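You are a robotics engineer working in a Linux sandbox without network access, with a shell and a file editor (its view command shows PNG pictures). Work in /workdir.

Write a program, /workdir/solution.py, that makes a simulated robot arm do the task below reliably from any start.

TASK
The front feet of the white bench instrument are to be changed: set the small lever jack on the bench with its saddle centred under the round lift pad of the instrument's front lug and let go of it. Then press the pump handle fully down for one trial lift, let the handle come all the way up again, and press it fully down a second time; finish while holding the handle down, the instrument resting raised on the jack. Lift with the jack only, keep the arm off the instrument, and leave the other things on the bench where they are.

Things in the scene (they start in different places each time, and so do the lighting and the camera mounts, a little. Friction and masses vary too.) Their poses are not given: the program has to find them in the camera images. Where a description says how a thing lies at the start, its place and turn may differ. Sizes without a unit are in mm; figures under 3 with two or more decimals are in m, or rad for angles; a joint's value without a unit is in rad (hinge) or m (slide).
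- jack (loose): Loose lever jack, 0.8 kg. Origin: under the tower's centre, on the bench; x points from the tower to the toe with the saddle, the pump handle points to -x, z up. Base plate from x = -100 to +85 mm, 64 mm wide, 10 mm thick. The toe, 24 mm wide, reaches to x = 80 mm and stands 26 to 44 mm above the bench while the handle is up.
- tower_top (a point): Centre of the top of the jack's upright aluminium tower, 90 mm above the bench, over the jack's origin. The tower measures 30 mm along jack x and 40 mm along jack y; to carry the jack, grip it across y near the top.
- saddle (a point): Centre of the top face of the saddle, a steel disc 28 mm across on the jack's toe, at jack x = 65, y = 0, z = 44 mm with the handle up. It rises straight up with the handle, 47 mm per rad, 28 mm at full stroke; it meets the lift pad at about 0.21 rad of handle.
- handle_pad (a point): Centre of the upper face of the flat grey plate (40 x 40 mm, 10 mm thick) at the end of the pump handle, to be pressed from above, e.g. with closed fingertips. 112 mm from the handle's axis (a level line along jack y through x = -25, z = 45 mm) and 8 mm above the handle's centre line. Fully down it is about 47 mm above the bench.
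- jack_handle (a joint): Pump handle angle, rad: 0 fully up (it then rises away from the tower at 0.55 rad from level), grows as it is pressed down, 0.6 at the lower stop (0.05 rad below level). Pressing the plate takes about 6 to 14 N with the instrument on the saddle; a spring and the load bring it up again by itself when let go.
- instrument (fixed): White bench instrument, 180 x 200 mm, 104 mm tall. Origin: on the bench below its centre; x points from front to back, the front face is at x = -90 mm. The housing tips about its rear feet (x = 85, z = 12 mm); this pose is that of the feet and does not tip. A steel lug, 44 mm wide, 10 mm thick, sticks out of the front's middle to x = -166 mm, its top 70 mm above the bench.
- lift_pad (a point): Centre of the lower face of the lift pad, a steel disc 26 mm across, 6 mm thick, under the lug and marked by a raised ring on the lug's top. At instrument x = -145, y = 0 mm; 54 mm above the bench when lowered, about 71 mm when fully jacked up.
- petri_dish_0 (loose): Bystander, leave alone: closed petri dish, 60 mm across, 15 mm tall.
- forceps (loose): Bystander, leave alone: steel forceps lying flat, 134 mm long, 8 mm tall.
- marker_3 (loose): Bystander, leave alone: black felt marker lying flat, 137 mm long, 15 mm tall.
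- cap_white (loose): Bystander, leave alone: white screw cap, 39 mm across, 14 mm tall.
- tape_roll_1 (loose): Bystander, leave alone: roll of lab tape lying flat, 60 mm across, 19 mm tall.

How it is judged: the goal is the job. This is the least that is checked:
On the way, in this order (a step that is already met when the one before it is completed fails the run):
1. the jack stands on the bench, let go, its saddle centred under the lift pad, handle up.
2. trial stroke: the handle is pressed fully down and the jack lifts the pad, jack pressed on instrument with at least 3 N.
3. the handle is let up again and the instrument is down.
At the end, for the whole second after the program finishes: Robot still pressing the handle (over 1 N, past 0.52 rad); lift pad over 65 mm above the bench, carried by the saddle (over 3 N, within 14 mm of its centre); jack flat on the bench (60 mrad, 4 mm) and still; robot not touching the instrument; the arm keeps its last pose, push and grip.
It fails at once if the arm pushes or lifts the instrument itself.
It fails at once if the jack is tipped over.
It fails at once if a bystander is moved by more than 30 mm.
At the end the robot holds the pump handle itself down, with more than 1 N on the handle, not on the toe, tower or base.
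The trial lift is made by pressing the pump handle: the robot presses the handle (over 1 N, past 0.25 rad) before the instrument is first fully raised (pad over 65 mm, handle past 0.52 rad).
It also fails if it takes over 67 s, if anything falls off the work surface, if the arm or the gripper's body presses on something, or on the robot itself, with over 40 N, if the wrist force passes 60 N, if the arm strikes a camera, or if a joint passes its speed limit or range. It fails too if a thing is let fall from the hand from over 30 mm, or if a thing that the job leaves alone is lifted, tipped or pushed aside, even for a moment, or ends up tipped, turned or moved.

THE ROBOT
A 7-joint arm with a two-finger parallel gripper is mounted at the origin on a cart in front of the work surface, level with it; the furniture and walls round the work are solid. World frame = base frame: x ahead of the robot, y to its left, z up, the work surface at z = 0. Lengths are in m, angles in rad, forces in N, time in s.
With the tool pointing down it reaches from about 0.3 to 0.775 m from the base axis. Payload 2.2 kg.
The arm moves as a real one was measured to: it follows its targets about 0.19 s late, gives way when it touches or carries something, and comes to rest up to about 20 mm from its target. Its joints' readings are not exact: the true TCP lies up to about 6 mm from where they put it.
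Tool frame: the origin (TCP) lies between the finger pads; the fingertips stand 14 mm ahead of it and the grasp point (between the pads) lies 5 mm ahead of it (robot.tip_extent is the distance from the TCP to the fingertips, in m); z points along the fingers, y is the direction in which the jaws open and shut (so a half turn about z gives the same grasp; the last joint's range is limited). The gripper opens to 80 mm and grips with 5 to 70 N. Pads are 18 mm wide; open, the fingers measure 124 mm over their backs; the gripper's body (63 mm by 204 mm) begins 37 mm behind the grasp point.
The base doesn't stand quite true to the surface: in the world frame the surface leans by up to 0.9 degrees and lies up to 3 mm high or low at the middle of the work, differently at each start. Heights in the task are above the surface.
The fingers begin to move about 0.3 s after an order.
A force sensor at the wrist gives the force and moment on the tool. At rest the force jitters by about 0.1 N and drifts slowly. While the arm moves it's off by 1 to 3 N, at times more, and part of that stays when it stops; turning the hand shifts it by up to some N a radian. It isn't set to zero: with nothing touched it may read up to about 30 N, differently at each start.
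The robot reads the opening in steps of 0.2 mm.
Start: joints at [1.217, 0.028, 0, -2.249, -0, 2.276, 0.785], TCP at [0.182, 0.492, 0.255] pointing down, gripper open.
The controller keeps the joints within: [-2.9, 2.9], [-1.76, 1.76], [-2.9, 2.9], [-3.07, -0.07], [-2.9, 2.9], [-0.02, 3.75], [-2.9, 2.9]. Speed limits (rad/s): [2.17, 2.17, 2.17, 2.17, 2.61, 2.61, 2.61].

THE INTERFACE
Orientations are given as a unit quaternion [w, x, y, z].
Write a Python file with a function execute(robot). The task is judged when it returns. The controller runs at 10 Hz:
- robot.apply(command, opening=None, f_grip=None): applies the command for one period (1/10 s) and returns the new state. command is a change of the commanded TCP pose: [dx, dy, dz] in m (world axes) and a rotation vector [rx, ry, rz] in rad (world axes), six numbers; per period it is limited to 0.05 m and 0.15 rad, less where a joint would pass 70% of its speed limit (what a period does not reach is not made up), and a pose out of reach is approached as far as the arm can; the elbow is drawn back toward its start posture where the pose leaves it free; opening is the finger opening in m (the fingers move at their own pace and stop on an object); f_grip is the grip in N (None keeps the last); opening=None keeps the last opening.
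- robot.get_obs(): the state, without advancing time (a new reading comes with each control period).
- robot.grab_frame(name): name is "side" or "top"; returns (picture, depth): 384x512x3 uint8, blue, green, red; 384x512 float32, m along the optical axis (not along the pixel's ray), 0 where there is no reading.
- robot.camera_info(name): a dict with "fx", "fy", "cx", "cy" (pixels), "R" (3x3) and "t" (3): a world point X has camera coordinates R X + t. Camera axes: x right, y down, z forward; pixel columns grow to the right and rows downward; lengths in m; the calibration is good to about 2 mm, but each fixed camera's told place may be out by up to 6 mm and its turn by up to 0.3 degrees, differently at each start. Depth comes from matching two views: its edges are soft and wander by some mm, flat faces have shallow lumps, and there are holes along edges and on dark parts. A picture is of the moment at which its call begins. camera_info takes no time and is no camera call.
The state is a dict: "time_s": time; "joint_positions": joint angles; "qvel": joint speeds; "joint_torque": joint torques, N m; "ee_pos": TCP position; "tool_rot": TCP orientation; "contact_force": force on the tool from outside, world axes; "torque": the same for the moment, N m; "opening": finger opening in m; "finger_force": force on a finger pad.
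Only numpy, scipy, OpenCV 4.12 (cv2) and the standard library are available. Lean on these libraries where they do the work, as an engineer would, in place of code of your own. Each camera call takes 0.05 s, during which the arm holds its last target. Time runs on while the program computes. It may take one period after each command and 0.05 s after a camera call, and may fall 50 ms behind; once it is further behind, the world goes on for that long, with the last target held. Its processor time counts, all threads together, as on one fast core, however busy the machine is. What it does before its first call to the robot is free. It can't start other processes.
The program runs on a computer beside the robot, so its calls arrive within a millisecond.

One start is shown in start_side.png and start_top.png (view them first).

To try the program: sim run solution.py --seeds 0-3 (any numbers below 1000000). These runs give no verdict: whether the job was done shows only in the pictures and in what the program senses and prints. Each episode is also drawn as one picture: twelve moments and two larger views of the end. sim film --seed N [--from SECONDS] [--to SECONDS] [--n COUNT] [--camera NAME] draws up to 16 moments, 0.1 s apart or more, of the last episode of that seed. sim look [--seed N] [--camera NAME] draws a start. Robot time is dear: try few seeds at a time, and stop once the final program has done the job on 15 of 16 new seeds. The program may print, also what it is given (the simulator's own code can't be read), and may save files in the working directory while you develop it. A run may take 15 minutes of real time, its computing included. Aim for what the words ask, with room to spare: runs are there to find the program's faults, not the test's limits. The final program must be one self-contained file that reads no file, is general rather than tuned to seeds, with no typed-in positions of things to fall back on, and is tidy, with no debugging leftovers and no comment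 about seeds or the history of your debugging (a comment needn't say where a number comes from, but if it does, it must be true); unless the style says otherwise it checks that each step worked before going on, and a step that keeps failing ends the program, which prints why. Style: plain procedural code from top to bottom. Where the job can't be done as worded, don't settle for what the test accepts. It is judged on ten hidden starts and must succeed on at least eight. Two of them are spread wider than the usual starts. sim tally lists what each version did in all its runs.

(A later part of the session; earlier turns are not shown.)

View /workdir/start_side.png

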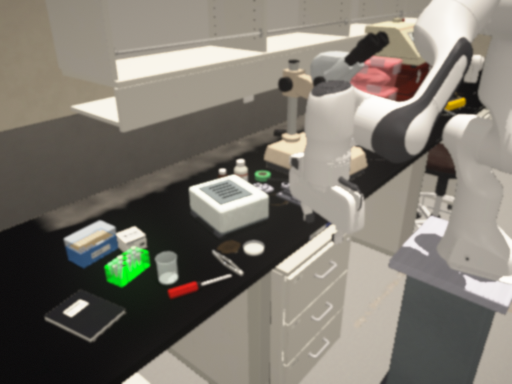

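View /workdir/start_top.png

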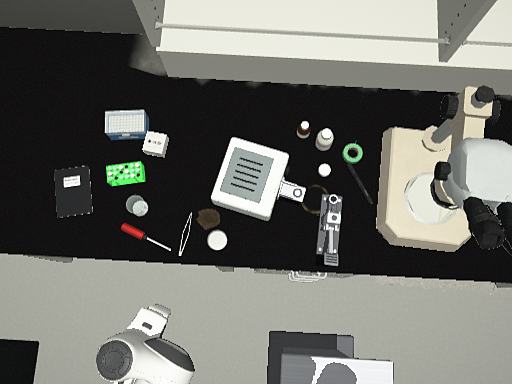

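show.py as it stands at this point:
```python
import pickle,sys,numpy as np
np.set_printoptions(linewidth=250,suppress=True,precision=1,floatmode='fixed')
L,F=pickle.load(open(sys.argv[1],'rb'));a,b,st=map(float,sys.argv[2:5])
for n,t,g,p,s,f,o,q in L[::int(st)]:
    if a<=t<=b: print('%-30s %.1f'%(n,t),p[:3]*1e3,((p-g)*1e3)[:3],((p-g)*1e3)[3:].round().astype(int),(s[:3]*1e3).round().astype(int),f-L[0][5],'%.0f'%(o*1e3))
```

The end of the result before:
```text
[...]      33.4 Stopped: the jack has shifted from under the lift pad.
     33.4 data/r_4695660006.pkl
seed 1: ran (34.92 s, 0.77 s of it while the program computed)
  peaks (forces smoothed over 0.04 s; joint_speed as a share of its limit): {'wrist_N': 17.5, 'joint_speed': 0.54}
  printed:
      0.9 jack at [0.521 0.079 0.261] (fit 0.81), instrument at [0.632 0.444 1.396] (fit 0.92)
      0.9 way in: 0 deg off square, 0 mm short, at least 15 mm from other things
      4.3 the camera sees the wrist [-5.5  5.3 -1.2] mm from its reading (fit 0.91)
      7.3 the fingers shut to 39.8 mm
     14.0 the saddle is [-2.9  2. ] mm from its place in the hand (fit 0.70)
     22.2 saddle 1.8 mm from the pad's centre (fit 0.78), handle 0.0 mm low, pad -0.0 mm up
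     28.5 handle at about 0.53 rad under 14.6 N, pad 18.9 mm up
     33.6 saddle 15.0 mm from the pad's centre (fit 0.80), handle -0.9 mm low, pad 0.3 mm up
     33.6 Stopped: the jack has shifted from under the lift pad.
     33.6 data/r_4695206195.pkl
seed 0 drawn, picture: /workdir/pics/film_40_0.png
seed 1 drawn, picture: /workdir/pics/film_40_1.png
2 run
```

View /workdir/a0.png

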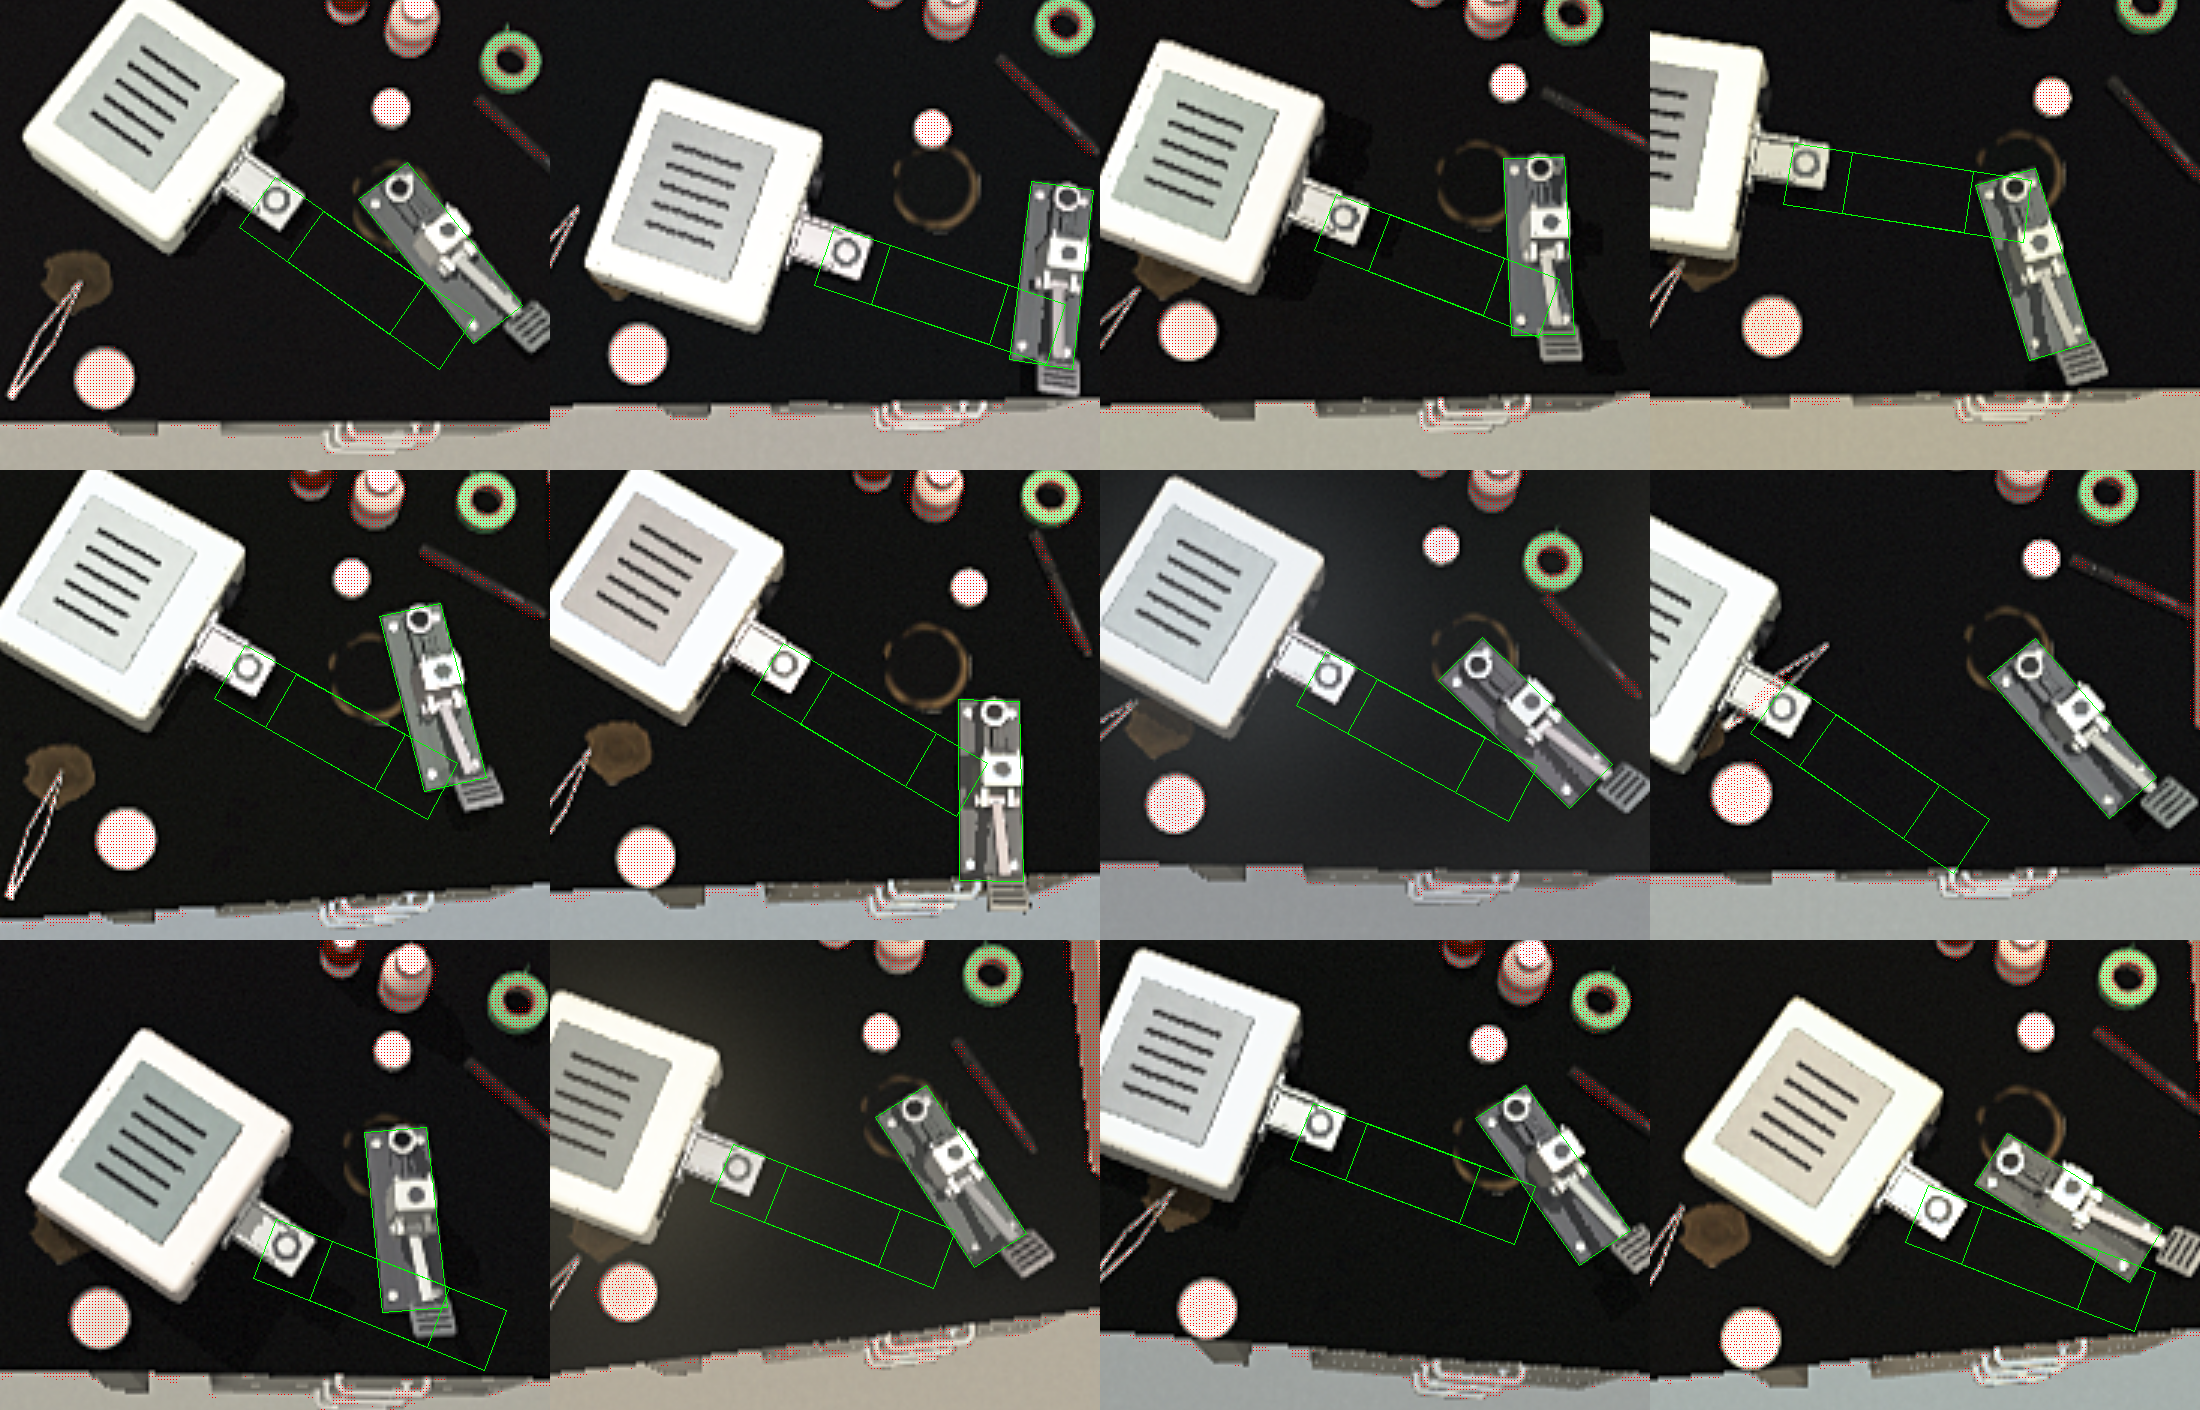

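```bash
cd /workdir; python3 show.py data/r_4695660006.pkl 6 32 1; python3 - <<'E'
import pickle,solution as S,numpy as np
L,F=pickle.load(open('data/r_4695660006.pkl','rb'))
for n,g,c,cam in F:
    if n=='inspect': print(S.fit_markings(g,cam,np.array([.564,.149,.94]),S.jack_markings(),.021))
E
```

```text
move<grip_tower                6.1 [568.7  38.7 105.8] [ 0.5 -0.3 14.8] [2 2 3] [0 2 0] [0.3 0.1 0.8] 80
move<grip_tower                6.2 [568.0  38.6  99.7] [-0.1 -0.4 13.4] [1 1 4] [0 2 0] [-0.2 -0.3  0.6] 80
move<grip_tower                6.3 [567.5  38.6  93.3] [-0.6 -0.4 10.8] [1 1 5] [-1  2  0] [-0.2 -0.7  0.1] 80
move<grip_tower                6.4 [567.0  38.6  87.5] [-1.2 -0.4  7.5] [0 2 6] [-1  2  0] [ 0.1 -0.4  0.0] 80
move<grip_tower                6.5 [566.5  38.5  82.9] [-1.7 -0.5  3.9] [0 2 7] [-1  2 -1] [-0.1 -0.3  0.1] 80
settle<grip_tower              6.6 [566.1  38.4  80.1] [-2.0 -0.6  1.1] [0 2 8] [-2  1 -1] [-0.0 -0.6 -0.3] 80
settle<grip_tower              6.7 [566.1  38.3  79.1] [-2.1 -0.7  0.1] [ 0  2 10] [-2  1 -1] [ 0.3 -0.3 -0.0] 80
settle<grip_tower              6.8 [566.2  38.2  79.1] [-1.9 -0.8  0.1] [ 0  2 11] [-2  1 -1] [ 0.3 -0.3  0.2] 80
settle<grip_tower              6.9 [566.4  38.1  79.1] [-1.8 -0.9  0.1] [ 1  1 12] [-3  1 -1] [ 0.2 -0.1  0.2] 80
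settle<grip_tower              7.0 [566.4  38.1  79.1] [-1.7 -0.9  0.1] [ 1  1 13] [-3  1 -1] [-0.0 -0.2  0.2] 80
work_fingers<grip_tower        7.1 [566.5  38.1  79.0] [-1.7 -0.9  0.0] [ 1  1 12] [-3  1 -1] [ 0.2 -0.2  0.3] 80
work_fingers<grip_tower        7.2 [566.5  38.3  79.0] [-1.7 -0.7 -0.0] [ 1  1 10] [-4  0 -1] [0.3 0.0 0.4] 80
work_fingers<grip_tower        7.3 [566.5  38.5  78.9] [-1.6 -0.5 -0.1] [1 0 8] [-4  0 -1] [-0.1 -0.0  0.1] 80
work_fingers<grip_tower        7.4 [566.5  38.7  78.9] [-1.6 -0.3 -0.1] [0 0 6] [-4  0 -1] [0.2 0.0 0.1] 74
work_fingers<grip_tower        7.5 [566.6  38.8  78.9] [-1.6 -0.2 -0.1] [0 0 4] [-5  0 -1] [ 0.3 -0.3  0.2] 64
work_fingers<grip_tower        7.6 [566.7  38.9  78.9] [-1.4 -0.1 -0.1] [0 0 3] [-5  0 -1] [ 0.4 -0.2  0.2] 54
work_fingers<grip_tower        7.7 [567.0  38.9  79.1] [-1.2 -0.1  0.1] [0 0 2] [-5  0 -1] [ 1.6 -4.3 -1.1] 44
work_fingers<grip_tower        7.8 [567.4  38.2  79.2] [-0.8 -0.8  0.2] [ 0 -1  1] [-5  0 -1] [-1.3 -0.5  1.6] 40
work_fingers<grip_tower        7.9 [567.4  38.2  79.2] [-0.8 -0.8  0.2] [ 0 -1  1] [-5  0 -1] [-2.8 -0.6  4.5] 40
take_weight<bring_under_lug    8.0 [567.4  38.2  79.2] [-0.7 -0.8 -1.8] [ 0 -1  1] [-6  0 -1] [-2.6 -0.7  3.8] 40
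take_weight<bring_under_lug    8.1 [567.5  38.2  79.2] [-0.6 -0.8 -3.8] [-1 -1  1] [-6  0 -1] [-2.3 -0.7  2.9] 40
take_weight<bring_under_lug    8.2 [567.6  38.2  79.2] [-0.6 -0.8 -5.8] [-1 -1  1] [-6 -1 -1] [-2.0 -0.8  1.5] 40
take_weight<bring_under_lug    8.3 [567.7  38.2  79.3] [-0.5 -0.8 -7.7] [-1 -1  0] [-6 -1 -1] [-1.5 -0.6  0.2] 40
take_weight<bring_under_lug    8.4 [567.8  38.3  79.3] [-0.4 -0.7 -9.7] [-1 -2  0] [-6 -1 -1] [-1.1 -1.0 -1.3] 40
take_weight<bring_under_lug    8.5 [567.8  38.3  79.3] [ -0.3  -0.7 -10.7] [-1 -2  0] [-6 -1 -1] [-0.9 -0.9 -2.3] 40
take_weight<bring_under_lug    8.6 [567.9  38.4  79.3] [ -0.3  -0.6 -11.7] [-1 -2  0] [-6 -1 -1] [-0.4 -0.9 -3.1] 40
take_weight<bring_under_lug    8.7 [567.9  38.4  79.4] [ -0.2  -0.5 -12.6] [-1 -2  0] [-6 -1 -1] [-0.3 -1.2 -4.0] 40
take_weight<bring_under_lug    8.8 [568.0  38.6  79.4] [ -0.2  -0.4 -13.6] [-1 -2  0] [-6 -1 -1] [ 0.1 -0.9 -5.0] 40
take_weight<bring_under_lug    8.9 [568.0  38.7  79.4] [ -0.1  -0.2 -14.6] [-1 -2  0] [-6 -1 -1] [ 0.2 -0.7 -5.8] 40
take_weight<bring_under_lug    9.0 [568.1  39.1  79.4] [ -0.1   0.1 -15.6] [-1 -2  0] [-6 -1 -1] [ 0.2 -0.8 -6.0] 40
take_weight<bring_under_lug    9.1 [568.1  39.4  79.4] [ -0.1   0.4 -16.6] [ 0 -2  0] [-6 -1 -1] [ 0.2 -0.7 -6.7] 40
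take_weight<bring_under_lug    9.2 [568.1  39.7  79.4] [ -0.1   0.7 -17.6] [ 0 -2  0] [-6 -1 -1] [ 0.3 -0.5 -6.9] 40
take_weight<bring_under_lug    9.3 [568.1  39.9  79.4] [ -0.1   0.9 -18.6] [ 0 -2  0] [-6 -1 -1] [ 0.5 -0.3 -7.2] 40
take_weight<bring_under_lug    9.4 [568.2  40.0  79.5] [ -0.0   1.0 -19.5] [ 0 -2  0] [-6  0 -1] [ 0.4 -0.4 -7.7] 40
take_weight<bring_under_lug    9.5 [568.3  40.0  79.5] [  0.1   1.0 -20.5] [ 0 -2  0] [-6  0 -1] [ 0.2 -0.4 -7.7] 40
take_weight<bring_under_lug    9.6 [568.6  39.9  79.7] [  0.4   0.9 -21.3] [ 0 -3  0] [-6  0 -1] [ 0.3 -0.3 -7.7] 40
take_weight<bring_under_lug    9.7 [569.0  39.7  80.0] [  0.8   0.7 -22.0] [ 0 -3  0] [-6  0 -1] [-0.0 -0.5 -7.8] 40
take_weight<bring_under_lug    9.8 [569.5  39.5  80.3] [  1.3   0.5 -22.7] [ 0 -4  0] [-5  0 -1] [ 0.0 -0.2 -7.7] 40
move<bring_under_lug           9.9 [569.9  39.4  80.6] [ 1.7  0.4 -1.5] [ 0 -5  0] [ -5   0 -23] [ 0.2 -0.4 -8.1] 40
move<bring_under_lug           10.0 [570.2  39.3  80.9] [ 2.0  0.3 -5.8] [ 0 -6  0] [ -5   0 -23] [-0.1 -0.4 -8.3] 40
move<bring_under_lug           10.1 [570.3  39.3  82.1] [  2.1   0.3 -11.1] [ 0 -5  0] [ -4   0 -23] [ 0.2 -0.3 -8.3] 40
move<bring_under_lug           10.2 [570.4  39.3  85.3] [  2.2   0.3 -15.4] [ 0 -2  0] [ -4   0 -23] [-0.1  0.2 -8.5] 40
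move<bring_under_lug           10.3 [570.6  39.4  90.9] [  2.4   0.4 -17.3] [ 1 -1  0] [ -3   0 -23] [-0.1 -0.2 -8.8] 40
move<bring_under_lug           10.4 [571.0  39.5  98.6] [  2.9   0.5 -16.2] [1 0 0] [ -3   0 -23] [ 0.1 -0.6 -8.4] 40
move<bring_under_lug           10.5 [571.6  39.5 107.1] [  3.5   0.5 -12.3] [2 0 0] [ -2   1 -23] [ 0.7  0.2 -7.7] 40
move<bring_under_lug           10.6 [572.2  39.5 115.0] [ 4.0  0.6 -6.2] [ 2 -1  0] [ -1   1 -22] [ 0.2 -0.6 -7.4] 40
settle<bring_under_lug         10.7 [572.6  39.5 120.7] [ 4.4  0.5 -0.4] [ 2 -2  0] [  0   1 -21] [ 0.8 -0.4 -6.7] 40
settle<bring_under_lug         10.8 [572.8  39.4 123.4] [4.6 0.4 2.2] [ 2 -3  0] [  1   1 -21] [ 0.1 -0.2 -6.9] 40
settle<bring_under_lug         10.9 [572.5  39.3 123.4] [4.4 0.3 2.2] [ 2 -2  0] [  2   1 -21] [ 0.3 -0.3 -7.6] 40
move<bring_under_lug           11.0 [571.4  39.2 122.5] [ 4.6 -1.9  1.4] [  1   0 -10] [  2   1 -20] [ 0.3 -0.2 -7.8] 40
move<bring_under_lug           11.1 [570.0  39.7 121.4] [ 6.8 -7.2  0.2] [  0   3 -34] [  2   1 -21] [ 0.6 -0.6 -7.9] 40
move<bring_under_lug           11.2 [567.9  42.1 120.0] [ 10.0 -13.1  -1.2] [ -1   7 -64] [  2   1 -21] [-0.0 -0.8 -8.0] 40
move<bring_under_lug           11.3 [564.4  47.8 118.8] [ 12.7 -17.2  -2.4] [ -2  12 -94] [  2   2 -22] [ 0.5 -1.0 -7.8] 40
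move<bring_under_lug           11.4 [559.3  56.3 118.3] [ 14.2 -19.0  -2.8] [  -2   17 -114] [  2   3 -22] [ 0.3 -0.9 -8.1] 40
move<bring_under_lug           11.5 [553.0  66.3 118.9] [ 14.1 -18.8  -2.3] [  -1   22 -119] [  2   3 -23] [ 0.3 -0.5 -9.0] 40
move<bring_under_lug           11.6 [546.0  76.3 120.2] [ 12.3 -17.1  -1.0] [   0   25 -112] [  2   4 -23] [-0.1  0.1 -8.0] 40
move<bring_under_lug           11.7 [539.4  85.5 121.8] [  9.4 -13.7   0.6] [  0  25 -93] [  2   5 -22] [-0.1 -0.4 -7.3] 40
move<bring_under_lug           11.8 [533.9  92.9 123.0] [ 5.3 -8.4  1.8] [  0  21 -66] [  2   5 -22] [-0.3 -0.1 -7.7] 40
settle<bring_under_lug         11.9 [529.8  97.5 123.6] [ 1.2 -3.8  2.4] [ -1  16 -40] [  1   5 -21] [-0.8  0.3 -7.6] 40
settle<bring_under_lug         12.0 [527.6  99.0 123.6] [-1.0 -2.3  2.5] [ -1  12 -26] [  1   4 -21] [-0.1  0.4 -7.9] 40
settle<bring_under_lug         12.1 [526.9  98.9 123.2] [-1.7 -2.4  2.1] [ -1   9 -18] [  1   4 -20] [ 0.3 -0.2 -7.9] 40
move<bring_under_lug           12.2 [526.8  98.9 122.9] [-1.9 -2.4  2.6] [ -1   7 -12] [  0   3 -20] [ 0.1  0.1 -8.0] 40
move<bring_under_lug           12.3 [526.9  98.9 122.7] [-1.8 -2.4  4.9] [ 0  5 -8] [  0   3 -20] [ 0.1 -0.3 -7.9] 40
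move<bring_under_lug           12.4 [526.8  98.9 122.4] [-1.8 -2.4  8.4] [ 0  2 -6] [ -1   2 -19] [ 0.5 -0.0 -7.8] 40
move<bring_under_lug           12.5 [526.3  98.9 121.7] [-2.3 -2.4 12.2] [ 0  0 -4] [ -1   2 -18] [ 0.2  0.3 -7.5] 40
move<bring_under_lug           12.6 [525.4  99.0 120.1] [-3.3 -2.3 15.8] [ 0 -2 -3] [ -2   1 -17] [ 0.2  0.3 -7.6] 40
move<bring_under_lug           12.7 [524.6  99.6 116.9] [-4.1 -1.8 17.9] [ 1 -3 -2] [ -3   1 -16] [-0.4 -0.4 -7.4] 40
move<bring_under_lug           12.8 [524.1 100.3 111.8] [-4.5 -1.0 17.9] [ 1 -3  0] [ -4   1 -14] [ 0.0 -0.2 -7.3] 40
move<bring_under_lug           12.9 [523.6 100.9 105.1] [-5.0 -0.5 15.8] [ 2 -3  1] [ -5   1 -14] [-0.0 -0.1 -7.6] 40
move<bring_under_lug           13.0 [522.9 101.0  97.8] [-5.8 -0.3 12.3] [ 2 -2  2] [ -6   1 -14] [ 0.4 -0.3 -7.3] 40
move<bring_under_lug           13.1 [522.0 100.7  91.2] [-6.6 -0.6  8.1] [2 0 2] [ -7   1 -14] [ 0.6  0.2 -8.1] 40
move<bring_under_lug           13.2 [521.5 100.3  86.1] [-7.1 -1.0  3.9] [1 1 1] [ -9   0 -14] [-0.2 -0.0 -8.0] 40
settle<bring_under_lug         13.3 [522.1 100.1  83.2] [-6.6 -1.2  1.0] [1 2 1] [-10   0 -14] [-0.3 -0.0 -8.4] 40
settle<bring_under_lug         13.4 [523.7 100.2  82.4] [-4.9 -1.1  0.3] [0 1 1] [-11   0 -14] [-0.1 -0.1 -8.1] 40
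settle<bring_under_lug         13.5 [525.8 100.6  82.9] [-2.8 -0.7  0.8] [ 1 -2  1] [-11   0 -14] [-0.1  0.2 -7.9] 40
settle<bring_under_lug         13.6 [527.5 101.0  83.7] [-1.1 -0.3  1.5] [ 1 -4  1] [-11   0 -13] [-0.1  0.1 -7.8] 40
settle<bring_under_lug         13.7 [528.4 101.2  84.0] [-0.2 -0.1  1.8] [ 1 -6  2] [-11   0 -13] [ 0.4 -0.1 -7.8] 40
settle<bring_under_lug         13.8 [528.7 101.3  83.8] [ 0.1 -0.0  1.6] [ 0 -6  2] [-11   0 -13] [ 0.1 -0.1 -7.6] 40
settle<bring_under_lug         13.9 [528.7 101.3  83.3] [ 0.1 -0.0  1.1] [ 0 -5  2] [-11   0 -13] [-0.0 -0.2 -7.7] 40
move<bring_under_lug           14.1 [528.6 101.2  82.3] [-0.3 -0.5  0.1] [-1 -4  2] [-11   0 -13] [ 0.0  0.0 -7.8] 40
move<bring_under_lug           14.2 [528.8 101.2  82.1] [-0.9 -1.4 -0.1] [-1 -4  2] [-11   0 -13] [-0.1  0.1 -7.7] 40
move<bring_under_lug           14.3 [529.2 101.5  82.1] [-1.6 -2.6 -0.1] [-1 -4  3] [-11   0 -13] [-0.4 -0.5 -7.7] 40
move<bring_under_lug           14.4 [530.1 102.4  82.2] [-2.2 -3.7  0.1] [-1 -6  4] [-11   0 -13] [-0.2 -0.2 -7.8] 40
move<bring_under_lug           14.5 [531.3 103.8  82.4] [-2.8 -4.7  0.2] [ 0 -7  6] [-10   0 -13] [ 0.2 -0.4 -7.6] 40
move<bring_under_lug           14.6 [532.9 105.8  82.4] [-3.3 -5.5  0.2] [  0 -10   9] [-10   0 -13] [ 0.1 -0.5 -7.5] 40
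move<bring_under_lug           14.7 [534.9 108.1  82.3] [-3.7 -6.2  0.1] [  1 -12  13] [-10   0 -13] [ 0.0 -0.4 -7.7] 40
move<bring_under_lug           14.8 [537.2 110.7  82.0] [-3.9 -6.9 -0.2] [  1 -14  16] [-10   0 -13] [ 0.2 -0.0 -7.5] 40
move<bring_under_lug           14.9 [539.7 113.5  81.7] [-3.9 -7.5 -0.5] [  2 -17  20] [ -9   0 -13] [-0.1 -0.2 -8.3] 40
move<bring_under_lug           15.0 [542.1 116.4  81.3] [-4.2 -8.0 -0.9] [  2 -17  22] [ -9   0 -13] [-0.1 -0.3 -7.6] 40
move<bring_under_lug           15.1 [544.4 119.5  81.1] [-4.5 -8.3 -1.1] [  1 -14  20] [ -9   0 -13] [-0.1 -0.1 -7.7] 40
move<bring_under_lug           15.2 [546.7 123.0  81.2] [-4.8 -8.3 -1.0] [  1 -11  17] [ -9  -1 -14] [-0.4  0.1 -7.8] 40
move<bring_under_lug           15.3 [549.1 126.6  81.4] [-4.8 -7.9 -0.7] [ 0 -8 13] [ -8  -1 -14] [ 0.2 -0.2 -7.9] 40
move<bring_under_lug           15.4 [551.6 130.2  81.7] [-4.7 -7.4 -0.5] [ 0 -7 10] [ -8  -1 -14] [ 0.1 -0.2 -8.1] 40
move<bring_under_lug           15.5 [554.0 133.5  81.9] [-4.4 -6.8 -0.3] [-1 -6  8] [ -8  -1 -14] [ 0.1 -0.2 -7.9] 40
move<bring_under_lug           15.6 [556.2 136.5  81.8] [-4.0 -6.2 -0.3] [-1 -5  6] [ -8  -1 -14] [ 0.4 -0.3 -7.9] 40
move<bring_under_lug           15.7 [558.2 139.2  81.7] [-3.5 -5.5 -0.4] [-1 -4  5] [ -8  -1 -14] [ 0.6 -0.1 -8.1] 40
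move<bring_under_lug           15.8 [560.1 141.4  81.6] [-2.8 -4.8 -0.6] [-1 -3  4] [ -8  -1 -14] [ 0.4 -0.2 -7.7] 40
move<bring_under_lug           15.9 [561.7 143.3  81.4] [-2.0 -3.9 -0.8] [-1 -2  3] [ -8  -1 -14] [ 0.2  0.2 -7.9] 40
move<bring_under_lug           16.0 [562.9 144.8  81.3] [-1.0 -2.7 -0.9] [-1 -2  2] [ -8  -1 -14] [ 0.3  0.2 -8.0] 40
settle<bring_under_lug         16.1 [563.8 145.8  81.3] [-0.1 -1.7 -0.9] [-1 -2  2] [ -8  -1 -15] [ 0.4 -0.2 -8.0] 40
settle<bring_under_lug         16.2 [564.2 146.3  81.3] [ 0.3 -1.2 -0.9] [-2 -1  2] [ -8  -2 -15] [ 0.2 -0.1 -7.8] 40
settle<bring_under_lug         16.3 [564.4 146.4  81.3] [ 0.5 -1.1 -0.8] [-2 -1  2] [ -7  -2 -15] [ 0.1 -0.4 -7.7] 40
settle<bring_under_lug         16.4 [564.4 146.4  81.4] [ 0.5 -1.1 -0.8] [-2 -1  1] [ -7  -2 -15] [ 0.2 -0.2 -7.7] 40
settle<bring_under_lug         16.5 [564.4 146.5  81.4] [ 0.5 -1.0 -0.7] [-2 -1  1] [ -7  -2 -15] [-0.2 -0.2 -7.8] 40
settle<bring_under_lug         16.6 [564.4 146.7  81.5] [ 0.5 -0.8 -0.7] [-2 -1  1] [ -7  -2 -15] [ 0.2  0.1 -7.8] 40
settle<bring_under_lug         16.7 [564.3 146.9  81.5] [ 0.4 -0.6 -0.7] [-1  0  1] [ -7  -3 -16] [ 0.1 -0.1 -7.7] 40
settle<bring_under_lug         16.8 [564.3 147.1  81.5] [ 0.4 -0.4 -0.7] [-1  0  0] [ -7  -3 -16] [-0.1 -0.3 -7.9] 40
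set_down<bring_under_lug       16.9 [564.2 147.3  81.5] [ 0.4 -0.2  0.5] [-1  0  0] [ -7  -3 -16] [ 0.2  0.0 -8.0] 40
set_down<bring_under_lug       17.0 [564.2 147.4  81.5] [ 0.3 -0.1  1.7] [-1  0  0] [ -7  -3 -16] [ 0.0 -0.2 -8.0] 40
set_down<bring_under_lug       17.1 [564.1 147.4  81.3] [ 0.2 -0.1  2.7] [-1  0  0] [ -7  -3 -16] [ 0.2 -0.3 -7.8] 40
set_down<bring_under_lug       17.2 [563.8 147.4  80.6] [-0.1 -0.1  3.2] [-1  1 -1] [ -7  -3 -16] [ 0.1 -0.1 -7.5] 40
set_down<bring_under_lug       17.3 [563.4 147.3  79.5] [-0.5 -0.2  3.4] [-1  3 -1] [ -7  -3 -16] [-3.0  0.3  0.9] 40
set_down<bring_under_lug       17.4 [563.5 147.3  79.6] [-0.4 -0.2  4.6] [-1  3 -1] [ -7  -3 -16] [-0.3 -0.2 -6.2] 40
set_down<bring_under_lug       17.5 [563.5 147.3  79.5] [-0.4 -0.2  5.8] [-1  3 -1] [ -7  -3 -16] [-0.3 -0.6 -5.5] 40
set_down<bring_under_lug       17.6 [563.5 147.3  79.5] [-0.4 -0.1  7.0] [-1  3 -1] [ -7  -3 -16] [-0.6 -0.3 -5.2] 40
set_down<bring_under_lug       17.7 [563.5 147.4  79.5] [-0.4 -0.1  8.1] [-1  3 -1] [ -7  -3 -16] [-0.8 -0.6 -4.1] 40
set_down<bring_under_lug       17.8 [563.4 147.4  79.5] [-0.4 -0.1  9.3] [-1  3 -1] [ -7  -3 -16] [-1.0 -0.5 -3.7] 40
set_down<bring_under_lug       17.9 [563.4 147.4  79.5] [-0.4 -0.1 10.5] [-1  3 -1] [ -8  -3 -16] [-1.0 -0.7 -2.9] 40
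set_down<bring_under_lug       18.0 [563.4 147.4  79.4] [-0.4 -0.1 11.7] [-1  3 -1] [ -8  -3 -16] [-1.3 -0.7 -2.4] 40
set_down<bring_under_lug       18.1 [563.4 147.4  79.4] [-0.4 -0.1 12.9] [-1  3 -1] [ -8  -3 -16] [-1.4 -0.3 -1.5] 40
set_down<bring_under_lug       18.2 [563.5 147.4  79.4] [-0.4 -0.1 14.0] [-1  3 -1] [ -8  -3 -16] [-1.5 -0.4 -1.0] 40
set_down<bring_under_lug       18.3 [563.5 147.4  79.4] [-0.4 -0.1 15.2] [-1  3 -1] [ -8  -3 -16] [-1.7 -0.5 -0.5] 40
set_down<bring_under_lug       18.4 [563.5 147.4  79.4] [-0.4 -0.1 16.4] [-1  3 -2] [ -8  -3 -16] [-1.9 -0.7  0.4] 40
set_down<bring_under_lug       18.5 [563.5 147.4  79.4] [-0.3 -0.1 17.6] [-1  3 -2] [ -8  -3 -16] [-2.0 -0.8  0.8] 40
set_down<bring_under_lug       18.6 [563.6 147.4  79.3] [-0.3 -0.1 18.8] [-1  3 -2] [ -8  -3 -16] [-2.2 -0.6  1.8] 40
work_fingers<let_go            18.7 [563.6 147.5  79.3] [-0.3 -0.0 18.8] [-1  3 -2] [ -8  -3 -16] [-2.5 -0.8  2.1] 40
work_fingers<let_go            18.8 [563.6 147.5  79.3] [-0.2 -0.0 18.8] [-1  3 -2] [ -8  -3 -16] [-2.5 -0.8  2.1] 40
work_fingers<let_go            18.9 [563.7 147.5  79.3] [-0.2 -0.0 18.8] [-1  3 -2] [ -8  -3 -16] [-2.2 -0.8  2.2] 40
work_fingers<let_go            19.0 [564.2 147.8  78.9] [ 0.3  0.3 18.4] [-1  3 -2] [ -8  -3 -16] [-0.1  0.1  0.1] 46
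work_fingers<let_go            19.1 [565.2 148.1  78.3] [ 1.3  0.6 17.7] [-1  3 -2] [ -8  -3 -16] [ 0.1 -0.2  0.1] 55
work_fingers<let_go            19.2 [565.7 148.2  77.6] [ 1.8  0.7 17.0] [-1  3 -2] [ -7  -3 -16] [ 0.5 -0.0  0.2] 65
work_fingers<let_go            19.3 [565.8 148.2  77.1] [ 1.9  0.7 16.5] [-1  3 -2] [ -7  -2 -16] [ 0.1 -0.1  0.1] 75
work_fingers<let_go            19.4 [565.7 148.2  77.0] [ 1.8  0.7 16.5] [-1  3 -2] [ -7  -2 -16] [ 0.0 -0.1  0.2] 79
work_fingers<let_go            19.5 [565.8 148.2  77.1] [ 1.9  0.7 16.5] [-1  3 -2] [ -6  -2 -16] [-0.1 -0.1  0.2] 80
work_fingers<let_go            19.6 [565.9 148.2  77.1] [ 2.1  0.7 16.5] [-1  2 -2] [ -6  -2 -16] [ 0.2 -0.3  0.5] 80
move<let_go                    19.7 [566.1 148.2  77.2] [ 2.2  0.7 -2.7] [ 0  2 -2] [-5 -2  1] [-0.0  0.1  0.2] 80
move<let_go                    19.8 [566.1 148.2  77.2] [  2.2   0.7 -10.1] [ 0  2 -2] [-5 -2  1] [ 0.4 -0.0  0.3] 80
move<let_go                    19.9 [566.4 148.3  77.5] [  2.5   0.8 -20.8] [ 0  1 -2] [-4 -2  0] [-0.1 -0.5 -0.2] 80
move<let_go                    20.0 [567.9 148.6  80.4] [  4.0   1.1 -31.2] [ 1 -4 -2] [-3 -1 -2] [ 0.0 -0.7 -0.3] 80
move<let_go                    20.1 [571.1 149.4  88.3] [  7.2   1.9 -37.8] [  4 -17  -2] [-1 -1 -3] [ 0.7 -0.2 -1.2] 80
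move<let_go                    20.2 [573.3 149.9 100.8] [  9.4   2.4 -39.8] [  5 -23  -2] [ 1  0 -5] [ 0.4 -0.7 -0.2] 80
move<let_go                    20.3 [573.8 149.9 116.9] [  9.9   2.4 -36.9] [  3 -22  -2] [ 3  0 -5] [ 0.4 -0.7  0.0] 80
move<let_go                    20.4 [573.2 149.7 134.8] [  9.4   2.2 -30.0] [  1 -18  -2] [ 5  1 -5] [ 0.0 -0.6  0.7] 80
move<let_go                    20.5 [572.2 149.4 151.9] [  8.3   1.9 -20.4] [  0 -15  -3] [ 6  1 -4] [-0.2 -0.3  0.7] 80
move<let_go                    20.6 [571.1 149.1 165.5] [ 7.2  1.6 -9.5] [ -1 -13  -3] [ 7  1 -3] [ 0.3 -0.1  0.9] 80
move<inspect                   20.7 [569.4 148.8 173.6] [10.5  0.0 -1.6] [ -1 -13  -4] [ 8  1 -2] [ 0.6 -0.0  0.8] 80
move<inspect                   20.8 [566.3 148.5 175.7] [21.1 -3.6 -0.3] [ -1 -11  -4] [ 8  1 -3] [ 0.4 -0.2  0.9] 80
move<inspect                   20.9 [558.7 149.1 173.3] [34.6 -8.2 -3.7] [-2 -1 -1] [ 8  1 -4] [ 1.3 -0.4  0.1] 80
move<inspect                   21.0 [545.2 151.8 170.2] [ 47.6 -12.1  -8.2] [-5 15  6] [ 7  1 -5] [ 1.6 -1.2 -0.7] 80
move<inspect                   21.1 [525.8 157.2 169.2] [ 58.9 -14.2 -10.7] [-8 30  9] [ 6  2 -7] [ 1.5 -1.1 -0.2] 80
move<inspect                   21.2 [501.9 166.1 171.1] [ 68.0 -13.5 -10.5] [-9 34 10] [ 6  3 -8] [ 1.8 -0.5  0.2] 80
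move<inspect                   21.3 [473.2 176.9 175.0] [ 73.1 -11.1  -8.4] [-8 32 10] [ 6  5 -9] [1.5 0.2 0.4] 80
move<inspect                   21.4 [440.4 187.6 179.5] [73.4 -8.5 -5.5] [-6 28  9] [ 6  7 -8] [0.3 0.1 0.5] 80
move<inspect                   21.5 [405.3 196.7 183.9] [68.9 -6.9 -2.7] [-6 25  9] [ 4 10 -8] [ 0.2 -0.5  0.5] 80
move<inspect                   21.6 [370.4 203.5 187.4] [60.7 -6.7 -0.6] [-6 21  8] [ 3 11 -7] [ 0.1  1.2 -0.0] 80
move<inspect                   21.7 [338.3 208.0 190.0] [49.6 -7.4  1.0] [-7 17  7] [ 2 12 -6] [-0.5  0.9 -0.1] 80
move<inspect                   21.8 [311.0 210.5 191.8] [36.1 -8.3  2.1] [-8 11  5] [ 0 12 -5] [-0.4  1.1  1.0] 80
move<inspect                   21.9 [290.3 211.5 193.2] [20.3 -8.5  3.2] [-8  4  4] [ 0 11 -4] [-0.6  0.2  1.1] 80
settle<inspect                 22.0 [277.5 211.0 194.2] [ 7.5 -9.0  4.2] [-6 -5  2] [ 0  9 -3] [-1.2  0.4  0.5] 80
settle<inspect                 22.1 [272.2 209.7 194.9] [  2.2 -10.3   4.9] [ -3 -12   1] [ 0  6 -2] [-0.1 -0.2  0.8] 80
settle<inspect                 22.2 [271.4 208.9 194.9] [  1.4 -11.1   4.9] [  0 -15  -2] [ 1  4 -1] [ 0.0 -0.1  0.2] 80
move<press_handle              22.4 [271.3 209.4 195.0] [-2.1 -8.4  5.2] [  3 -15  -4] [1 2 0] [ 0.1 -0.0  0.3] 80
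move<press_handle              22.5 [271.5 209.6 195.0] [-11.5  -2.1   5.8] [  3 -16  -4] [1 0 0] [0.1 0.3 0.5] 80
move<press_handle              22.6 [272.4 209.7 194.2] [-25.3   7.6   6.0] [  5 -18  -5] [ 0 -1  1] [-0.7  0.4  0.6] 80
move<press_handle              22.7 [276.7 207.4 192.9] [-39.7  17.4   5.9] [ 10 -18 -16] [-1 -2  2] [-1.0  0.5  0.3] 74
move<press_handle              22.8 [287.9 200.7 192.2] [-50.4  24.9   6.6] [ 13 -18 -22] [-3 -2  3] [-0.5  1.2 -0.3] 64
move<press_handle              22.9 [306.0 189.9 192.2] [-56.0  29.5   8.1] [ 14 -17 -22] [-4 -3  4] [-0.9  0.7  1.1] 54
move<press_handle              23.0 [329.1 176.1 192.0] [-57.9  31.8   9.5] [ 16 -14 -20] [-4 -3  5] [-1.3  1.0  0.5] 44
move<press_handle              23.1 [354.7 160.7 191.1] [-57.2  32.5  10.2] [ 16 -11 -18] [-4 -4  7] [-0.4  0.6  0.6] 34
move<press_handle              23.2 [380.8 145.0 188.8] [-54.9  32.2   9.4] [ 16  -9 -17] [-4 -5  8] [ 0.1 -0.0  0.6] 24
move<press_handle              23.3 [406.3 129.7 185.3] [-51.3  31.1   7.3] [ 15  -7 -15] [-3 -5  8] [ 0.3 -0.1  0.2] 14
move<press_handle              23.4 [430.5 115.5 181.2] [-45.9  29.0   4.4] [ 12  -7 -13] [-3 -5  8] [0.4 0.2 0.5] 4
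move<press_handle              23.5 [452.7 102.7 177.0] [-38.4  25.7   1.2] [  9  -9 -10] [-3 -5  7] [ 0.3  0.9 -0.1] 1
move<press_handle              23.6 [472.1  91.6 173.1] [-28.5  20.8  -2.1] [  5 -12  -7] [-3 -4  6] [ 1.0 -0.3  0.1] 1
move<press_handle              23.7 [487.3  82.8 169.9] [-16.7  14.2  -5.1] [  1 -14  -5] [-3 -4  4] [ 0.4 -0.3  0.7] 1
move<press_handle              23.8 [497.2  77.1 167.6] [-6.8  8.5 -5.7] [ -2 -10  -4] [-3 -3  3] [ 1.4 -0.6 -0.0] 1
move<press_handle              23.9 [502.3  74.6 166.5] [-1.7  6.0 -2.4] [-4 -6 -3] [-3 -2  1] [ 0.8 -0.6 -0.0] 1
move<press_handle              24.0 [503.9  73.9 165.7] [-0.1  5.3  3.2] [-5 -4 -1] [-3 -1  0] [0.2 0.2 0.1] 1
move<press_handle              24.1 [503.7  73.3 164.1] [-0.3  4.7  8.8] [-6 -1  0] [-3  0 -1] [0.3 0.4 0.6] 1
move<press_handle              24.2 [502.8  72.2 161.1] [-1.2  3.6 13.0] [-7  4  1] [-3  1 -1] [0.5 0.2 1.0] 1
move<press_handle              24.3 [501.4  70.4 156.5] [-2.6  1.8 14.7] [-9 13  2] [-4  1 -1] [ 0.0 -0.1  0.7] 1
move<press_handle              24.4 [500.1  68.6 150.9] [-3.9  0.0 13.6] [-11  22   2] [-5  1 -1] [-0.0 -0.2  0.6] 1
move<press_handle              24.5 [500.3  67.7 145.3] [-3.7 -0.9  9.6] [-12  23   3] [-6  0  0] [-0.2 -0.5  0.5] 1
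settle<press_handle            24.6 [501.1  67.4 140.3] [-2.9 -1.2  4.7] [-12  20   4] [-6  0  0] [0.4 0.3 0.2] 1
settle<press_handle            24.7 [501.9  67.6 137.1] [-2.1 -1.0  1.4] [-12  17   4] [-6  0  0] [-0.4 -0.2 -0.2] 1
settle<press_handle            24.8 [502.7  67.9 135.8] [-1.3 -0.7  0.2] [-11  14   4] [-6  0  0] [-0.2 -0.0 -0.1] 1
follow_arc<press_handle        24.9 [503.4  68.2 135.8] [-0.6 -0.4  3.7] [-9 11  4] [-6  0  0] [0.1 0.0 0.3] 1
follow_arc<press_handle        25.0 [504.2  68.5 135.8] [ 0.2 -0.1  7.1] [-6  7  3] [-6  0  0] [0.0 0.0 0.6] 1
follow_arc<press_handle        25.1 [504.9  68.6 134.4] [0.9 0.0 9.3] [-4  4  2] [-6  0  0] [ 0.0 -0.4  0.4] 1
follow_arc<press_handle        25.2 [505.3  68.6 131.5] [4.0 3.7 9.9] [-3  2  2] [-6  0  0] [ 0.4 -0.3  0.8] 1
follow_arc<press_handle        25.3 [505.4  67.8 127.8] [7.4 7.4 9.6] [-2  2  2] [-5  0  0] [0.0 0.1 0.3] 1
follow_arc<press_handle        25.4 [505.1  65.6 124.1] [9.5 8.4 9.4] [-1  3  2] [-4  0  0] [-0.4  1.3  2.2] 1
follow_arc<press_handle        25.5 [504.1  63.0 121.2] [ 9.7  7.4 10.0] [1 1 2] [-3  0  0] [1.0 1.5 1.1] 1
follow_arc<press_handle        25.6 [503.0  61.1 118.3] [ 8.7  5.6 10.7] [ 2 -3  2] [-2  1  0] [1.5 1.5 1.1] 1
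follow_arc<press_handle        25.7 [501.9  59.8 115.3] [ 8.4  5.5 11.2] [ 2 -5  2] [0 2 0] [1.1 1.8 1.5] 1
follow_arc<press_handle        25.8 [500.7  58.4 112.2] [ 8.3  5.5 11.6] [ 2 -7  1] [1 2 0] [1.5 1.5 1.6] 1
follow_arc<press_handle        25.9 [498.9  56.8 108.9] [ 7.4  5.1 11.7] [ 2 -6  1] [2 3 0] [1.8 1.8 1.5] 1
follow_arc<press_handle        26.0 [497.3  55.3 105.8] [ 6.7  4.9 12.1] [ 2 -7  1] [3 3 0] [1.8 3.4 6.1] 1
follow_arc<press_handle        26.1 [497.3  55.4 105.3] [ 7.2  5.6 15.1] [  3 -10   2] [4 4 0] [1.4 2.8 7.4] 1
follow_arc<press_handle        26.2 [497.1  55.2 104.9] [ 5.3  3.1 18.2] [  4 -13   2] [5 5 0] [2.0 3.3 7.0] 1
follow_arc<press_handle        26.3 [496.8  55.0 104.1] [ 5.1  3.1 20.9] [  5 -15   2] [6 6 0] [2.1 2.2 7.8] 1
follow_arc<press_handle        26.4 [496.4  54.5 102.5] [ 5.1  3.1 22.8] [  4 -15   1] [7 6 0] [2.5 2.3 8.2] 1
follow_arc<press_handle        26.5 [495.8  53.7  99.8] [ 5.5  3.7 23.7] [  4 -14   0] [8 6 0] [2.6 3.3 8.1] 1
follow_arc<press_handle        26.6 [495.1  52.8  96.6] [ 5.9  4.2 23.9] [  4 -13   0] [9 6 0] [3.1 3.5 8.1] 1
follow_arc<press_handle        26.7 [494.5  51.9  93.0] [ 6.1  4.5 23.9] [  4 -13   0] [9 7 0] [3.8 3.7 7.9] 1
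follow_arc<press_handle        26.8 [493.9  51.2  89.6] [ 6.2  4.6 23.9] [  4 -12   1] [10  7  0] [4.0 3.9 8.0] 1
follow_arc<press_handle        26.9 [493.4  50.6  86.2] [ 6.1  4.5 24.1] [  3 -12   1] [11  8  0] [4.7 4.5 7.9] 1
follow_arc<press_handle        27.0 [493.0  50.1  83.0] [ 6.0  4.4 24.4] [  3 -12   1] [12  9  0] [5.3 4.3 8.5] 1
follow_arc<press_handle        27.1 [492.7  49.7  80.0] [ 5.9  4.3 24.8] [  3 -12   1] [13  9  0] [6.1 5.3 7.9] 1
follow_arc<press_handle        27.2 [492.4  49.3  77.0] [ 5.8  4.3 25.4] [  3 -12   1] [14 10  0] [6.1 5.3 8.3] 1
follow_arc<press_handle        27.3 [492.2  49.1  74.1] [ 5.7  4.2 24.5] [  4 -13   0] [15 11  0] [7.1 6.0 8.4] 1
follow_arc<press_handle        27.4 [491.6  48.8  71.5] [ 5.3  4.1 23.8] [  4 -12   0] [16 12  0] [6.3 6.0 9.3] 1
follow_arc<press_handle        27.5 [491.1  48.6  69.5] [ 4.8  4.0 23.8] [  4 -11   0] [17 12  0] [6.6 6.7 9.7] 1
follow_arc<press_handle        27.6 [490.6  48.4  68.0] [ 4.3  3.8 24.3] [ 4 -9  0] [18 13  0] [6.2 6.7 9.9] 1
follow_arc<press_handle        27.7 [490.5  48.3  67.6] [ 4.2  3.7 25.9] [ 4 -9  0] [19 14  0] [ 5.0  6.9 14.0] 1
follow_arc<press_handle        27.8 [490.5  48.3  67.5] [ 4.1  3.6 27.9] [ 4 -9  0] [20 14  0] [ 5.3  7.1 14.3] 1
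follow_arc<press_handle        27.9 [490.4  48.3  67.5] [ 4.0  3.5 29.8] [  5 -10   0] [20 15  0] [ 5.4  7.2 15.0] 1
follow_arc<press_handle        28.0 [490.4  48.3  67.4] [ 3.9  3.5 29.7] [  5 -11   0] [21 16  0] [ 5.5  7.7 15.6] 1
follow_arc<press_handle        28.1 [490.4  48.3  67.4] [ 3.9  3.5 29.7] [  5 -11   0] [22 17  0] [ 5.6  7.9 15.9] 1
follow_arc<press_handle        28.2 [490.3  48.3  67.4] [ 3.9  3.5 29.7] [  5 -11   0] [23 17  0] [ 5.8  8.3 15.9] 1
follow_arc<press_handle        28.3 [490.3  48.3  67.3] [ 3.9  3.5 29.7] [  5 -11   0] [23 18  0] [ 6.1  8.7 15.7] 1
follow_arc<press_handle        28.4 [490.3  48.3  67.3] [ 3.9  3.4 29.7] [  5 -11   0] [24 19  0] [ 6.3  9.0 16.1] 1
follow_arc<release_handle      28.7 [490.3  48.2  67.3] [ 3.9  3.4 25.7] [  5 -11   0] [25 19  0] [ 6.8  9.1 15.6] 1
follow_arc<release_handle      28.8 [490.3  48.2  67.3] [ 3.9  3.4 21.7] [  5 -11   0] [26 20  0] [ 6.7  9.1 15.9] 1
follow_arc<release_handle      28.9 [490.4  48.2  67.4] [ 3.9  3.4 17.8] [  5 -12   0] [26 21  0] [ 6.2  9.2 15.1] 1
follow_arc<release_handle      29.0 [490.0  47.7  67.6] [ 3.6  2.8 13.9] [  5 -11  -1] [27 21  0] [ 6.5  8.6 13.3] 1
follow_arc<release_handle      29.1 [488.9  46.3  67.8] [ 2.4  1.4 10.1] [  4 -10  -1] [27 21  0] [ 6.1  7.5 11.3] 1
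follow_arc<release_handle      29.2 [487.1  44.5  68.0] [ 0.6 -0.3  6.3] [ 3 -8 -1] [27 21  0] [6.0 6.6 9.2] 1
follow_arc<release_handle      29.3 [485.2  43.1  68.7] [-1.3 -1.8  3.1] [ 1 -4 -1] [27 20  0] [5.3 6.5 8.8] 1
follow_arc<release_handle      29.4 [484.2  42.3  71.0] [-2.5 -2.8  1.3] [0 0 0] [26 20  0] [5.5 6.4 8.3] 1
follow_arc<release_handle      29.5 [483.8  42.1  74.2] [-3.4 -3.7  0.6] [0 3 1] [26 19  0] [5.1 5.9 7.9] 1
follow_arc<release_handle      29.6 [483.5  42.0  77.6] [-4.4 -4.9 -0.0] [0 6 2] [25 18  0] [4.7 5.3 7.1] 1
follow_arc<release_handle      29.7 [483.5  42.1  81.0] [-5.0 -5.5 -0.6] [0 9 2] [24 18  0] [4.6 5.1 6.3] 1
follow_arc<release_handle      29.8 [483.6  42.2  84.3] [-5.4 -6.1 -1.3] [ 0 10  3] [23 17  0] [4.3 5.7 6.4] 1
follow_arc<release_handle      29.9 [483.9  42.4  87.7] [-5.8 -6.7 -2.0] [ 0 11  4] [22 16  0] [3.9 5.4 6.1] 1
follow_arc<release_handle      30.0 [484.2  42.8  91.1] [-6.2 -7.3 -2.6] [ 0 11  5] [21 14  0] [4.2 5.4 5.9] 1
follow_arc<release_handle      30.1 [484.6  43.3  94.6] [-6.6 -7.9 -3.1] [ 0 10  6] [20 13  0] [3.8 4.2 5.8] 1
follow_arc<release_handle      30.2 [485.0  44.0  98.2] [-7.2 -8.5 -3.4] [ 1 10  8] [19 12  0] [4.0 3.7 5.9] 1
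follow_arc<release_handle      30.3 [485.4  44.9 101.9] [-7.8 -9.1 -3.7] [ 1  8 10] [18 11  0] [3.9 3.8 5.6] 1
follow_arc<release_handle      30.4 [486.0  45.9 105.7] [-8.5 -9.7 -4.0] [ 2  7 11] [17 10  0] [3.8 3.0 5.3] 1
follow_arc<release_handle      30.5 [484.8  46.5 107.7] [-10.9 -10.9  -5.9] [ 1 13 10] [15  8  0] [1.8 1.3 1.3] 1
follow_arc<release_handle      30.6 [483.5  46.8 108.0] [-11.2  -9.2  -9.6] [-1 20  8] [12  6  0] [1.4 0.3 1.3] 1
follow_arc<release_handle      30.7 [483.7  47.3 109.4] [ -9.5  -6.6 -12.3] [-2 21  5] [10  4  0] [1.3 0.6 1.2] 1
follow_arc<release_handle      30.8 [484.5  48.0 112.0] [-10.1  -7.9 -13.7] [-2 20  4] [8 3 0] [0.6 1.4 0.8] 1
follow_arc<release_handle      30.9 [485.7  49.5 115.4] [-11.1  -9.3 -14.2] [-1 18  3] [7 2 0] [0.2 0.5 1.3] 1
follow_arc<release_handle      31.0 [487.5  51.7 119.6] [-11.7 -10.4 -14.1] [-2 16  1] [6 2 0] [-0.6 -0.4  1.6] 1
follow_arc<release_handle      31.1 [490.0  54.5 124.1] [-12.1 -11.5 -13.5] [-2 14  0] [5 1 0] [-0.5 -0.5  1.5] 1
follow_arc<release_handle      31.2 [493.5  58.5 128.4] [-10.5 -10.1 -13.2] [-1 11  0] [4 1 0] [ 0.1 -0.1  0.2] 1
move<release_handle            31.3 [496.9  62.8 131.9] [ -7.1  -5.8 -12.2] [0 9 0] [ 3  0 -2] [ 0.4  0.4 -0.3] 1
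move<release_handle            31.4 [499.7  66.0 134.7] [ -4.3  -2.6 -15.6] [0 7 1] [ 3  0 -3] [0.0 0.1 0.2] 1
move<release_handle            31.5 [501.4  67.3 137.8] [ -2.6  -1.3 -20.5] [0 7 1] [ 2  0 -4] [-0.4  0.4  0.2] 1
move<release_handle            31.6 [502.8  67.6 143.4] [ -1.2  -1.0 -23.0] [0 8 1] [ 2  0 -5] [ 0.2 -0.1  0.1] 1
move<release_handle            31.7 [504.1  67.9 151.7] [  0.1  -0.7 -20.8] [0 8 1] [ 3  0 -6] [0.6 0.0 0.0] 1
move<release_handle            31.8 [505.0  68.2 161.1] [  1.0  -0.4 -13.9] [1 5 1] [ 3  0 -6] [0.5 0.6 0.4] 1
move<inspect                   31.9 [505.2  68.3 169.3] [ 5.8 -3.2 -6.0] [1 2 0] [ 3  0 -6] [0.0 0.2 0.5] 1
move<inspect                   32.0 [505.0  69.0 174.7] [ 18.4 -10.8  -1.4] [ 1  0 -1] [ 4  0 -6] [ 0.3 -0.6  0.8] 1
(array([0.56364506, 0.14932722, 0.93410732]), np.float64(0.831374926632501))
(array([0.55289212, 0.13610162, 0.89255596]), np.float64(0.8371941996724701))
```

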